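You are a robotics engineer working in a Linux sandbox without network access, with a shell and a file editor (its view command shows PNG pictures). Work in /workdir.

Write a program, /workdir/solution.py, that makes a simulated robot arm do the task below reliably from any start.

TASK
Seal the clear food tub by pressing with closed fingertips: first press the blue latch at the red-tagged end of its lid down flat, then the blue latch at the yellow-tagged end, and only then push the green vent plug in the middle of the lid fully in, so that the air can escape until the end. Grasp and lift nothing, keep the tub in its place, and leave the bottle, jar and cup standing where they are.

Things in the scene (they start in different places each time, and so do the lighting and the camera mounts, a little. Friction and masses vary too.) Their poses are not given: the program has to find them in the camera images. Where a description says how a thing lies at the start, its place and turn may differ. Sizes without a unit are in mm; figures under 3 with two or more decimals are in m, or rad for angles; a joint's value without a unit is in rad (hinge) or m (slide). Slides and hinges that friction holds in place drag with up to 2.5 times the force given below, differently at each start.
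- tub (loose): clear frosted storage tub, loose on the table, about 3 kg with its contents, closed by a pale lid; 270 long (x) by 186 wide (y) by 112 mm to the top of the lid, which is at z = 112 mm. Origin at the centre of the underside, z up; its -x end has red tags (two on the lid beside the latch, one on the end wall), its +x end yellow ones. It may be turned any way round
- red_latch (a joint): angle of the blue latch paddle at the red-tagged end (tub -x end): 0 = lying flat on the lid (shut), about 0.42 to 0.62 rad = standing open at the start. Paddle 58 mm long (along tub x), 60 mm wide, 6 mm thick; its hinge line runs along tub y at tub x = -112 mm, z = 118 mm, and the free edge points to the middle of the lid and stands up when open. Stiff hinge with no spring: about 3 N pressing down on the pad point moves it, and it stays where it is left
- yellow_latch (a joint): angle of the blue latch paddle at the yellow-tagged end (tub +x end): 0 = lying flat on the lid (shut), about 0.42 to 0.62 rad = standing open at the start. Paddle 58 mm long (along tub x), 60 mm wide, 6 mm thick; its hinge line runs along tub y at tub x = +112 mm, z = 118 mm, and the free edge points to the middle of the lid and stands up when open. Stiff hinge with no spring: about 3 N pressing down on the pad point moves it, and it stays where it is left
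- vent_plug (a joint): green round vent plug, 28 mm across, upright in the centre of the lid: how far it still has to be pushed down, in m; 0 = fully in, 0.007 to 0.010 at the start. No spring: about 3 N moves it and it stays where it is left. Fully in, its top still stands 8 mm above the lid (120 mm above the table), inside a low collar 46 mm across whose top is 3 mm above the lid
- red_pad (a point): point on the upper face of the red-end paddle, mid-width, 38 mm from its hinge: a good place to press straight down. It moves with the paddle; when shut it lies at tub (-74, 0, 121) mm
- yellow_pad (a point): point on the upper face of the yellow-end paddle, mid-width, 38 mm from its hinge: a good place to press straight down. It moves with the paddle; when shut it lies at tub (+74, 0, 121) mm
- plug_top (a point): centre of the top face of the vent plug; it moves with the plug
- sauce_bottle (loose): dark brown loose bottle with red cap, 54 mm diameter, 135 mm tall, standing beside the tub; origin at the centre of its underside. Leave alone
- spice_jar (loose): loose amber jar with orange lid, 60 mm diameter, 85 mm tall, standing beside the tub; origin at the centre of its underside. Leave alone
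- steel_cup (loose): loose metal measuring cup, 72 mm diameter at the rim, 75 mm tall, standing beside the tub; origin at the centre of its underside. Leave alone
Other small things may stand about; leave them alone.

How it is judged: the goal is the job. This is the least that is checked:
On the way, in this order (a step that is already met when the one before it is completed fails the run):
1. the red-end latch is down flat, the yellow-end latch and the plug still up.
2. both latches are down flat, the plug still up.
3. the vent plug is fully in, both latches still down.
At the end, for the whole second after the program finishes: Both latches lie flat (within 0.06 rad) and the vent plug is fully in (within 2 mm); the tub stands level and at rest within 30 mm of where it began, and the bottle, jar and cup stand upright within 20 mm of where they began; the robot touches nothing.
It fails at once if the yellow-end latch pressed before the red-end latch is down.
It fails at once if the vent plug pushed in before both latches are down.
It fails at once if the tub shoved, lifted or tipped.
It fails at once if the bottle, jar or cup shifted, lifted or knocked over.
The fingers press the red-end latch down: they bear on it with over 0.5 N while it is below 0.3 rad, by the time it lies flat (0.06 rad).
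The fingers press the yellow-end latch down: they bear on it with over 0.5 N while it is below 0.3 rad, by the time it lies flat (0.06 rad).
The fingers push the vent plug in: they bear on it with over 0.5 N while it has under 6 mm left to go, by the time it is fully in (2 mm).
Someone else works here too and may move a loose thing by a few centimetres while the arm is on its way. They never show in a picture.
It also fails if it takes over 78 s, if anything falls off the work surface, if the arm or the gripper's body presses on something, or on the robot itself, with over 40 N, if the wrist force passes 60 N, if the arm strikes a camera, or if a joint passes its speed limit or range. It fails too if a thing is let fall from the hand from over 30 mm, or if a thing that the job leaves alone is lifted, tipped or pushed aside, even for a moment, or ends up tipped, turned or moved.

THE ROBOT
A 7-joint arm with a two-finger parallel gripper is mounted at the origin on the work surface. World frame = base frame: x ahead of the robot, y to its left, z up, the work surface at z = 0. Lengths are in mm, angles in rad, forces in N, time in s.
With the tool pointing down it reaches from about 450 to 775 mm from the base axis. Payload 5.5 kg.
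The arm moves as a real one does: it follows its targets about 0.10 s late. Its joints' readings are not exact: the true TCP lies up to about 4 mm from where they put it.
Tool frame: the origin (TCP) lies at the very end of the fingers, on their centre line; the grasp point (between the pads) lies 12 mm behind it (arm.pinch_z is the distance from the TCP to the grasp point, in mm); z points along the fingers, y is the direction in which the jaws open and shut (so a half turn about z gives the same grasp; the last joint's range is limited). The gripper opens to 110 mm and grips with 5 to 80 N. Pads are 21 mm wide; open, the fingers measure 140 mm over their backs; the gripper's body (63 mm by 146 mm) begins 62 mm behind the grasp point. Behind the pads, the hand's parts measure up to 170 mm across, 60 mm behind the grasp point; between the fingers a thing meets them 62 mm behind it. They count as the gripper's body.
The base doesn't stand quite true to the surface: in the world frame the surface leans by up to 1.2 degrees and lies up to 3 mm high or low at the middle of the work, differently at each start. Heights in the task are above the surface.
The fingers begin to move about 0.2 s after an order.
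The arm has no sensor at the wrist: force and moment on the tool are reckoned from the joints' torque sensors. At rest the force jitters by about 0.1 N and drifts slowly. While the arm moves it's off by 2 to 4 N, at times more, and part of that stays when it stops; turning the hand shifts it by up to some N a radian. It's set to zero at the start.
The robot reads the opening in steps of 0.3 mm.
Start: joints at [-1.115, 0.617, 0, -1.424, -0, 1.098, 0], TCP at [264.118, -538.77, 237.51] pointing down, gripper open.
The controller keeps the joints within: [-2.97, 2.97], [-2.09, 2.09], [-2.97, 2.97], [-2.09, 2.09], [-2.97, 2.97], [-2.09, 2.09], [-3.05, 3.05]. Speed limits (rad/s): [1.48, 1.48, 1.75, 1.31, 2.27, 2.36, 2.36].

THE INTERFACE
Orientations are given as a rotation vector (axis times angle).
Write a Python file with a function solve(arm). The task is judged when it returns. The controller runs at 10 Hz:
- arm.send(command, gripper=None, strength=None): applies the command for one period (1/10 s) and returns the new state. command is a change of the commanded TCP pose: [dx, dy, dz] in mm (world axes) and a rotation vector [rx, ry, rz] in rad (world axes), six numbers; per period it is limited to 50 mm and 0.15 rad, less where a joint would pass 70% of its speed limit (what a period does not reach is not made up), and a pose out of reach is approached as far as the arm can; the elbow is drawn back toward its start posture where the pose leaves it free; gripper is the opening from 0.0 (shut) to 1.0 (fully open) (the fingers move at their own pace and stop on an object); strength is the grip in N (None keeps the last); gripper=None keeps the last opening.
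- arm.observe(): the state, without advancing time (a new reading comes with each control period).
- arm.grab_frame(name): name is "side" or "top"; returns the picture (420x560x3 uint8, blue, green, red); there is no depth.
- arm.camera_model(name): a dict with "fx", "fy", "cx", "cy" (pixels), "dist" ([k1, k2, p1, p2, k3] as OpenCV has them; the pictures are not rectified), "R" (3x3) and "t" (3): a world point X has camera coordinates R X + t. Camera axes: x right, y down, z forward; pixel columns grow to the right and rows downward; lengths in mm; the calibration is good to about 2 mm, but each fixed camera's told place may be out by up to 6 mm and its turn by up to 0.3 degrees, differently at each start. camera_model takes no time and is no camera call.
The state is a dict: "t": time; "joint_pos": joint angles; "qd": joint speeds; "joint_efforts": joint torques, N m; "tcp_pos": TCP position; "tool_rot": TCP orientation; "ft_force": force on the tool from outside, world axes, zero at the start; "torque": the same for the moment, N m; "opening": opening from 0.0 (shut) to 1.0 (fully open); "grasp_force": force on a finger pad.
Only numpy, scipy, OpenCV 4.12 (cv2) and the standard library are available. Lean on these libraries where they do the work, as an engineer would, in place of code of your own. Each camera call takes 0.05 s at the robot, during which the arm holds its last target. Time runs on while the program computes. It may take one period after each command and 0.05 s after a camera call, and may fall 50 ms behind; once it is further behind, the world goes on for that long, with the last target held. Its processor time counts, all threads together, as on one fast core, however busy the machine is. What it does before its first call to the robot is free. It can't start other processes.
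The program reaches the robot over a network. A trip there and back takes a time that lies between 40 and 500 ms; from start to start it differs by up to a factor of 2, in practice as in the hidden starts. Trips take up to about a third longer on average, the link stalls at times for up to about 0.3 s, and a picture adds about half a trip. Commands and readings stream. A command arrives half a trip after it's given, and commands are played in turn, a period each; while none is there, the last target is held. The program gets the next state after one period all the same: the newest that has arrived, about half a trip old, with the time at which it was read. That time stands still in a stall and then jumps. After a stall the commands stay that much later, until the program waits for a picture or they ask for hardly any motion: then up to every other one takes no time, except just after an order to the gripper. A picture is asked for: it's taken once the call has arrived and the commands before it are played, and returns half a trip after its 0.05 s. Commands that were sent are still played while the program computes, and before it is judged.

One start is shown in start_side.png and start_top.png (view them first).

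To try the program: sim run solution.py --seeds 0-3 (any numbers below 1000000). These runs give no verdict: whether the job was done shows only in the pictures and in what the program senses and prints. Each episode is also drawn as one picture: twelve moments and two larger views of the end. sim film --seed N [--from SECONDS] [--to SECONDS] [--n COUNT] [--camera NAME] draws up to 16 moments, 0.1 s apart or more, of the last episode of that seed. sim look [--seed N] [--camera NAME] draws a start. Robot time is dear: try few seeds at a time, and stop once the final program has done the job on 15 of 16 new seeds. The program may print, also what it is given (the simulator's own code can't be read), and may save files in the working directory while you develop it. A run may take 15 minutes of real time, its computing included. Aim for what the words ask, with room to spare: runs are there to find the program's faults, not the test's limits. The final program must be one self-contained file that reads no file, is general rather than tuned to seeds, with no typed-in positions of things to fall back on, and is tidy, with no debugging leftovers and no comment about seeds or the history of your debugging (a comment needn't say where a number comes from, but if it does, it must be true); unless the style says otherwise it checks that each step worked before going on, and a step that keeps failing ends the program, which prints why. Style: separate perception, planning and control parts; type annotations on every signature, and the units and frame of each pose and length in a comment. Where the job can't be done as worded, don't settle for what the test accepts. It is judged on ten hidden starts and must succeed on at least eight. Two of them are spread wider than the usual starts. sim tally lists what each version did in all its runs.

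View /workdir/start_side.png

View /workdir/start_top.png

```bash
cd /workdir; ls -la; sim --help; sim run --help; sim look --help; sim film --help; nproc; python3 -V
```

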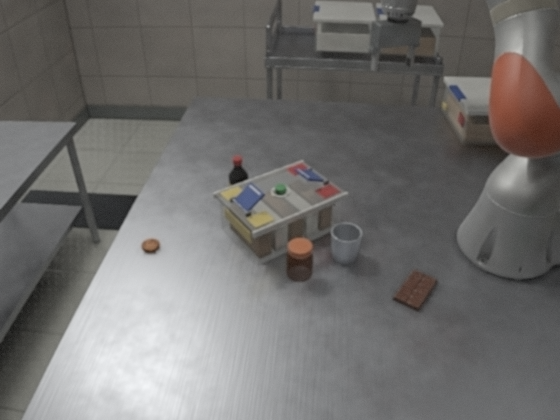

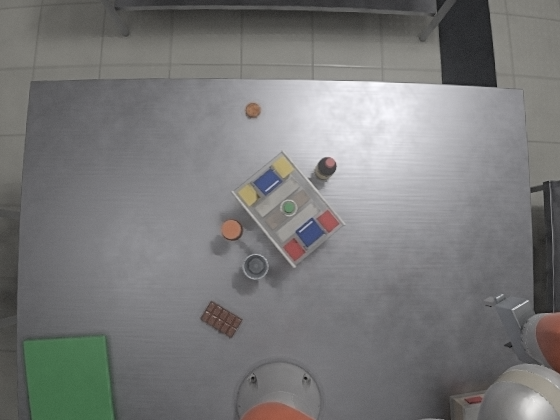

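```text
total 544
drwxr-xr-x  3 agent agent   4096 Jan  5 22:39 .
drwxr-xr-x 23 root  root    4096 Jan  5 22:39 ..
drwxr-xr-x  2 agent agent   4096 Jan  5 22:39 pics
-rw-r--r--  1 agent agent 272432 Jan  1  1970 start_side.png
-rw-r--r--  1 agent agent 266958 Jan  1  1970 start_top.png
usage: sim [-h] {run,look,film,tally} ...

positional arguments:
  {run,look,film,tally}

options:
  -h, --help            show this help message and exit
usage: sim run [-h] [--seeds SEEDS] [--film] program

positional arguments:
  program

options:
  -h, --help     show this help message and exit
  --seeds SEEDS
  --film
usage: sim look [-h] [--seed SEED] [--camera CAMERA]

options:
  -h, --help       show this help message and exit
  --seed SEED
  --camera CAMERA
usage: sim film [-h] [--seed SEED] [--from START] [--to STOP] [--n N]
                [--camera CAMERA]

options:
  -h, --help       show this help message and exit
  --seed SEED
  --from START
  --to STOP
  --n N
  --camera CAMERA
4
Python 3.13.15
```

```bash
cd /workdir; mkdir -p data; cat > grab.py <<'E'
import numpy as np, cv2, pickle, time
def solve(arm):
    d={'s':arm.observe()}
    for n in('top','side'):
        d[n]=[arm.grab_frame(n) for _ in range(2)]; d[n+'_m']=arm.camera_model(n)
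        print(arm.observe()['t'])
    k=int(abs(d['top_m']['t'][0])*1000)
    print(k,d['top_m'],d['side_m'],d['s'],arm.pinch_z)
    pickle.dump(d,open(f'data/g{k}.pkl','wb'))
E
sim run grab.py --seeds 0-5; ls data pics; sim tally
```

```text
seed 0: ran (3.41 s)
  peaks (forces smoothed over 0.04 s; joint_speed as a share of its limit): {'wrist_N': 0.03, 'joint_speed': 0.0}
  printed:
    0.8917
    1.925
    25068 {'fx': 422.84968051847125, 'fy': 422.84968051847125, 'cx': 273.044339223674, 'cy': 213.46444035216274, 'dist': array([-0.12013338,  0.        ,  0.        ,  0.        ,  0.        ]), 'R': array([[ 0.01104895, -0.99987407, -0.01139183],
           [-0.99371896, -0.00971079, -0.11148239],
           [ 0.11135773,  0.01255204, -0.99370111]]), 't': array([  25.06879796,  566.51754638, 1201.72326776])} {'fx': 501.5239246521974, 'fy': 501.5239246521974, 'cx': 280.0093364231893, 'cy': 208.61887336638395, 'dist': array([-0.14849792,  0.        ,  0.        ,  0.        ,  0.        ]), 'R': array([[-0.99285386, -0.11926832, -0.00403602],
           [-0.06976185,  0.60751074, -0.79124205],
           [ 0.09682204, -0.78530616, -0.61148976]]), 't': array([ 560.06691174,  106.41146239, 1193.15586376])} {'t': 0.0, 'joint_pos': array([-1.11500164e+00,  6.17299265e-01,  3.14810092e-06, -1.42439898e+00,
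           -4.83483980e-08,  1.09829683e+00,  3.08307327e-06]), 'qd': array([-0.00365651, -0.00151124, -0.0031409 , -0.00039227,  0.00194287,
            0.00594583,  0.00048744]), 'joint_efforts': array([-2.66332279e-01, -5.98493700e+01, -6.06852234e-01,  2.48436596e+01,
           -6.49160643e-01, -1.63337865e-02,  9.39896612e-03]), 'tcp_pos': array([ 264.11923236, -538.77072716,  237.51105059]), 'tool_rot': array([ 1.66139608e+00,  2.66474082e+00, -1.32473139e-03]), 'ft_force': array([0., 0., 0.]), 'torque': array([-0.00283549, -0.0018341 , -0.00426503]), 'grasp_force': 0.0, 'opening': 0.9997828054298643} 12.5
seed 1: ran (3.3 s)
  peaks (forces smoothed over 0.04 s; joint_speed as a share of its limit): {'wrist_N': 0.03, 'joint_speed': 0.0}
  printed:
    0.825
    1.8667
    11923 {'fx': 422.84968051847125, 'fy': 422.84968051847125, 'cx': 273.044339223674, 'cy': 213.46444035216274, 'dist': array([-0.12013338,  0.        ,  0.        ,  0.        ,  0.        ]), 'R': array([[ 0.01470331, -0.9995375 ,  0.02661956],
           [-0.99497572, -0.01726256, -0.09861703],
           [ 0.09903095, -0.02503581, -0.99476936]]), 't': array([  11.92394946,  569.07683173, 1189.16546003])} {'fx': 501.5239246521974, 'fy': 501.5239246521974, 'cx': 280.0093364231893, 'cy': 208.61887336638395, 'dist': array([-0.14849792,  0.        ,  0.        ,  0.        ,  0.        ]), 'R': array([[-0.99624087, -0.0853019 ,  0.0150899 ],
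           [-0.0629951 ,  0.59382391, -0.80212516],
           [ 0.05946206, -0.80006046, -0.59696526]]), 't': array([ 544.27329711,  109.22473009, 1206.05302858])} {'t': 0.0, 'joint_pos': array([-1.11499967e+00,  6.17301036e-01,  4.39415142e-07, -1.42440104e+00,
            5.06137998e-07,  1.09830197e+00, -5.86337253e-07]), 'qd': array([-3.30558360e-03, -8.08961238e-06,  3.87654508e-03,  3.66125334e-03,
            2.24447629e-03,  3.92098034e-03,  1.43718488e-03]), 'joint_efforts': array([ 9.38049285e-01, -5.99612614e+01, -1.73276269e-02,  2.47940346e+01,
           -5.78365363e-01,  1.80959114e-04,  9.04976088e-03]), 'tcp_pos': array([ 264.11790133, -538.76844751,  237.5092492 ]), 'tool_rot': array([ 1.66139617e+00,  2.66475041e+00, -1.31871670e-03]), 'ft_force': array([0., 0., 0.]), 'torque': array([ 0.00420878, -0.00962948,  0.00284898]), 'grasp_force': 0.0, 'opening': 0.9997828054298643} 12.5
seed 2: ran (4.27 s)
  peaks (forces smoothed over 0.04 s; joint_speed as a share of its limit): {'wrist_N': 0.03, 'joint_speed': 0.0}
  printed:
    1.2333
    2.75
    58365 {'fx': 422.84968051847125, 'fy': 422.84968051847125, 'cx': 273.044339223674, 'cy': 213.46444035216274, 'dist': array([-0.12013338,  0.        ,  0.        ,  0.        ,  0.        ]), 'R': array([[ 0.00247568, -0.99900454, -0.04453992],
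           [-0.99366377,  0.00254726, -0.11236467],
           [ 0.11236627,  0.04453589, -0.99266831]]), 't': array([  58.36517598,  557.5226402 , 1180.17743762])} {'fx': 501.5239246521974, 'fy': 501.5239246521974, 'cx': 280.0093364231893, 'cy': 208.61887336638395, 'dist': array([-0.14849792,  0.        ,  0.        ,  0.        ,  0.        ]), 'R': array([[-0.99171262, -0.12818586,  0.0086287 ],
           [-0.08462326,  0.60120171, -0.79460393],
           [ 0.0966694 , -0.78874894, -0.60706683]]), 't': array([ 556.69701457,  120.19034864, 1199.53803189])} {'t': 0.0, 'joint_pos': array([-1.11499708e+00,  6.17301017e-01,  1.65001421e-06, -1.42439924e+00,
           -1.64832006e-06,  1.09830377e+00,  6.95599567e-07]), 'qd': array([ 0.00214405,  0.00156278,  0.00244599, -0.00225766,  0.00171375,
            0.0012524 ,  0.00047808]), 'joint_efforts': array([-5.47475073e-01, -5.98214921e+01, -7.54242720e-01,  2.48547326e+01,
           -6.60911981e-01, -1.85052759e-02, -1.65892342e-03]), 'tcp_pos': array([ 264.11956061, -538.76800107,  237.50990446]), 'tool_rot': array([ 1.66139214e+00,  2.66475366e+00, -1.32034861e-03]), 'ft_force': array([0., 0., 0.]), 'torque': array([ 0.00105997,  0.00552991, -0.0030118 ]), 'grasp_force': 0.0, 'opening': 0.9997828054298643} 12.5
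seed 3: ran (3.53 s)
  peaks (forces smoothed over 0.04 s; joint_speed as a share of its limit): {'wrist_N': 0.03, 'joint_speed': 0.0}
  printed:
    1.0083
    2.0417
    17469 {'fx': 422.84968051847125, 'fy': 422.84968051847125, 'cx': 273.044339223674, 'cy': 213.46444035216274, 'dist': array([-0.12013338,  0.        ,  0.        ,  0.        ,  0.        ]), 'R': array([[ 0.01506667, -0.99983166, -0.01047109],
           [-0.99573398, -0.01404986, -0.09119455],
           [ 0.09103208,  0.01180042, -0.99577804]]), 't': array([  17.46944485,  543.11771345, 1221.72532336])} {'fx': 501.5239246521974, 'fy': 501.5239246521974, 'cx': 280.0093364231893, 'cy': 208.61887336638395, 'dist': array([-0.14849792,  0.        ,  0.        ,  0.        ,  0.        ]), 'R': array([[-0.99487452, -0.10058637, -0.01034784],
           [-0.05345176,  0.61000988, -0.79058893],
           [ 0.08583475, -0.78598367, -0.6122598 ]]), 't': array([ 551.19933318,   72.09391294, 1199.30001354])} {'t': 0.0, 'joint_pos': array([-1.11499904e+00,  6.17300791e-01, -2.94155811e-07, -1.42439954e+00,
            3.20770065e-06,  1.09830116e+00,  1.10983884e-06]), 'qd': array([ 0.00033025,  0.00228034, -0.00065486, -0.00089319, -0.00019071,
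           -0.00142946, -0.00012457]), 'joint_efforts': array([-1.20203508e+00, -6.03026145e+01, -1.08319387e+00,  2.46107701e+01,
           -6.89841888e-01,  3.65502093e-02,  1.14358852e-02]), 'tcp_pos': array([ 264.1189042 , -538.76902213,  237.5099331 ]), 'tool_rot': array([ 1.66139832e+00,  2.66474528e+00, -1.31819463e-03]), 'ft_force': array([0., 0., 0.]), 'torque': array([-0.00280112, -0.00389407, -0.0059547 ]), 'grasp_force': 0.0, 'opening': 0.9997828054298643} 12.5
seed 4: ran (3.63 s)
  peaks (forces smoothed over 0.04 s; joint_speed as a share of its limit): {'wrist_N': 0.02, 'joint_speed': 0.0}
  printed:
    0.9667
    2.1417
    37154 {'fx': 422.84968051847125, 'fy': 422.84968051847125, 'cx': 273.044339223674, 'cy': 213.46444035216274, 'dist': array([-0.12013338,  0.        ,  0.        ,  0.        ,  0.        ]), 'R': array([[-2.72348781e-02, -9.99628869e-01,  6.20760558e-04],
           [-9.94704052e-01,  2.70391239e-02, -9.91601437e-02],
           [ 9.91065575e-02, -3.31808747e-03, -9.95071294e-01]]), 't': array([  37.15415485,  581.6280405 , 1213.29674488])} {'fx': 501.5239246521974, 'fy': 501.5239246521974, 'cx': 280.0093364231893, 'cy': 208.61887336638395, 'dist': array([-0.14849792,  0.        ,  0.        ,  0.        ,  0.        ]), 'R': array([[-0.99098415, -0.13397396,  0.00118103],
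           [-0.08142243,  0.59522162, -0.7994258 ],
           [ 0.10639926, -0.79231446, -0.60076367]]), 't': array([ 573.67430715,  103.41307227, 1192.20574698])} {'t': 0.0, 'joint_pos': array([-1.11499912e+00,  6.17301106e-01,  1.00655184e-06, -1.42439777e+00,
            9.26892179e-07,  1.09830100e+00, -3.14703359e-06]), 'qd': array([-0.00107796, -0.00150729, -0.00147452,  0.00042354,  0.0013895 ,
           -0.00141961,  0.00015514]), 'joint_efforts': array([ 7.43858395e-01, -6.01308172e+01, -1.29668599e-01,  2.47157044e+01,
           -5.98036899e-01,  2.52233118e-02, -4.25150220e-03]), 'tcp_pos': array([ 264.11936237, -538.76972196,  237.51037609]), 'tool_rot': array([ 1.66138960e+00,  2.66474990e+00, -1.32124385e-03]), 'ft_force': array([0., 0., 0.]), 'torque': array([ 0.01106037, -0.00794402,  0.01187757]), 'grasp_force': 0.0, 'opening': 0.9997828054298643} 12.5
seed 5: ran (4.2 s)
  peaks (forces smoothed over 0.04 s; joint_speed as a share of its limit): {'wrist_N': 0.03, 'joint_speed': 0.0}
  printed:
    1.2667
    2.6583
    24733 {'fx': 422.84968051847125, 'fy': 422.84968051847125, 'cx': 273.044339223674, 'cy': 213.46444035216274, 'dist': array([-0.12013338,  0.        ,  0.        ,  0.        ,  0.        ]), 'R': array([[-0.00690358, -0.99991225, -0.01130593],
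           [-0.99479584,  0.00801672, -0.10157252],
           [ 0.10165424,  0.01054588, -0.99476389]]), 't': array([  24.73317287,  558.50467907, 1216.61469826])} {'fx': 501.5239246521974, 'fy': 501.5239246521974, 'cx': 280.0093364231893, 'cy': 208.61887336638395, 'dist': array([-0.14849792,  0.        ,  0.        ,  0.        ,  0.        ]), 'R': array([[-0.99614322, -0.08631589, -0.01575589],
           [-0.04156849,  0.62239878, -0.78159569],
           [ 0.07727057, -0.7779263 , -0.62358634]]), 't': array([ 546.13261305,   89.74758307, 1207.969617  ])} {'t': 0.0, 'joint_pos': array([-1.11499880e+00,  6.17299069e-01,  4.95501778e-07, -1.42440245e+00,
            1.36103640e-06,  1.09829840e+00, -3.72246522e-06]), 'qd': array([-1.89577089e-03, -3.30117119e-03,  1.10227214e-03, -7.39416809e-05,
            1.58542515e-03, -4.09113482e-03, -2.15132909e-03]), 'joint_efforts': array([-4.17848784e-01, -5.96728741e+01, -6.80534789e-01,  2.49148657e+01,
           -6.63101453e-01, -3.70674904e-02,  1.35647921e-02]), 'tcp_pos': array([ 264.11885482, -538.76864355,  237.50992755]), 'tool_rot': array([ 1.66138921e+00,  2.66475013e+00, -1.32108345e-03]), 'ft_force': array([0., 0., 0.]), 'torque': array([-0.00093473,  0.00250197,  0.00401069]), 'grasp_force': 0.0, 'opening': 0.9997828054298643} 12.5
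6 run
data:
g11923.pkl
g17469.pkl
g24733.pkl
g25068.pkl
g37154.pkl
g58365.pkl

pics:
version 1, grab.py: 6 runs, on seeds 0-5; peak wrist force 0 N, highest fall 0 mm, largest shift of a thing to be left alone 0 mm
The program as it stands hasn't run.
```

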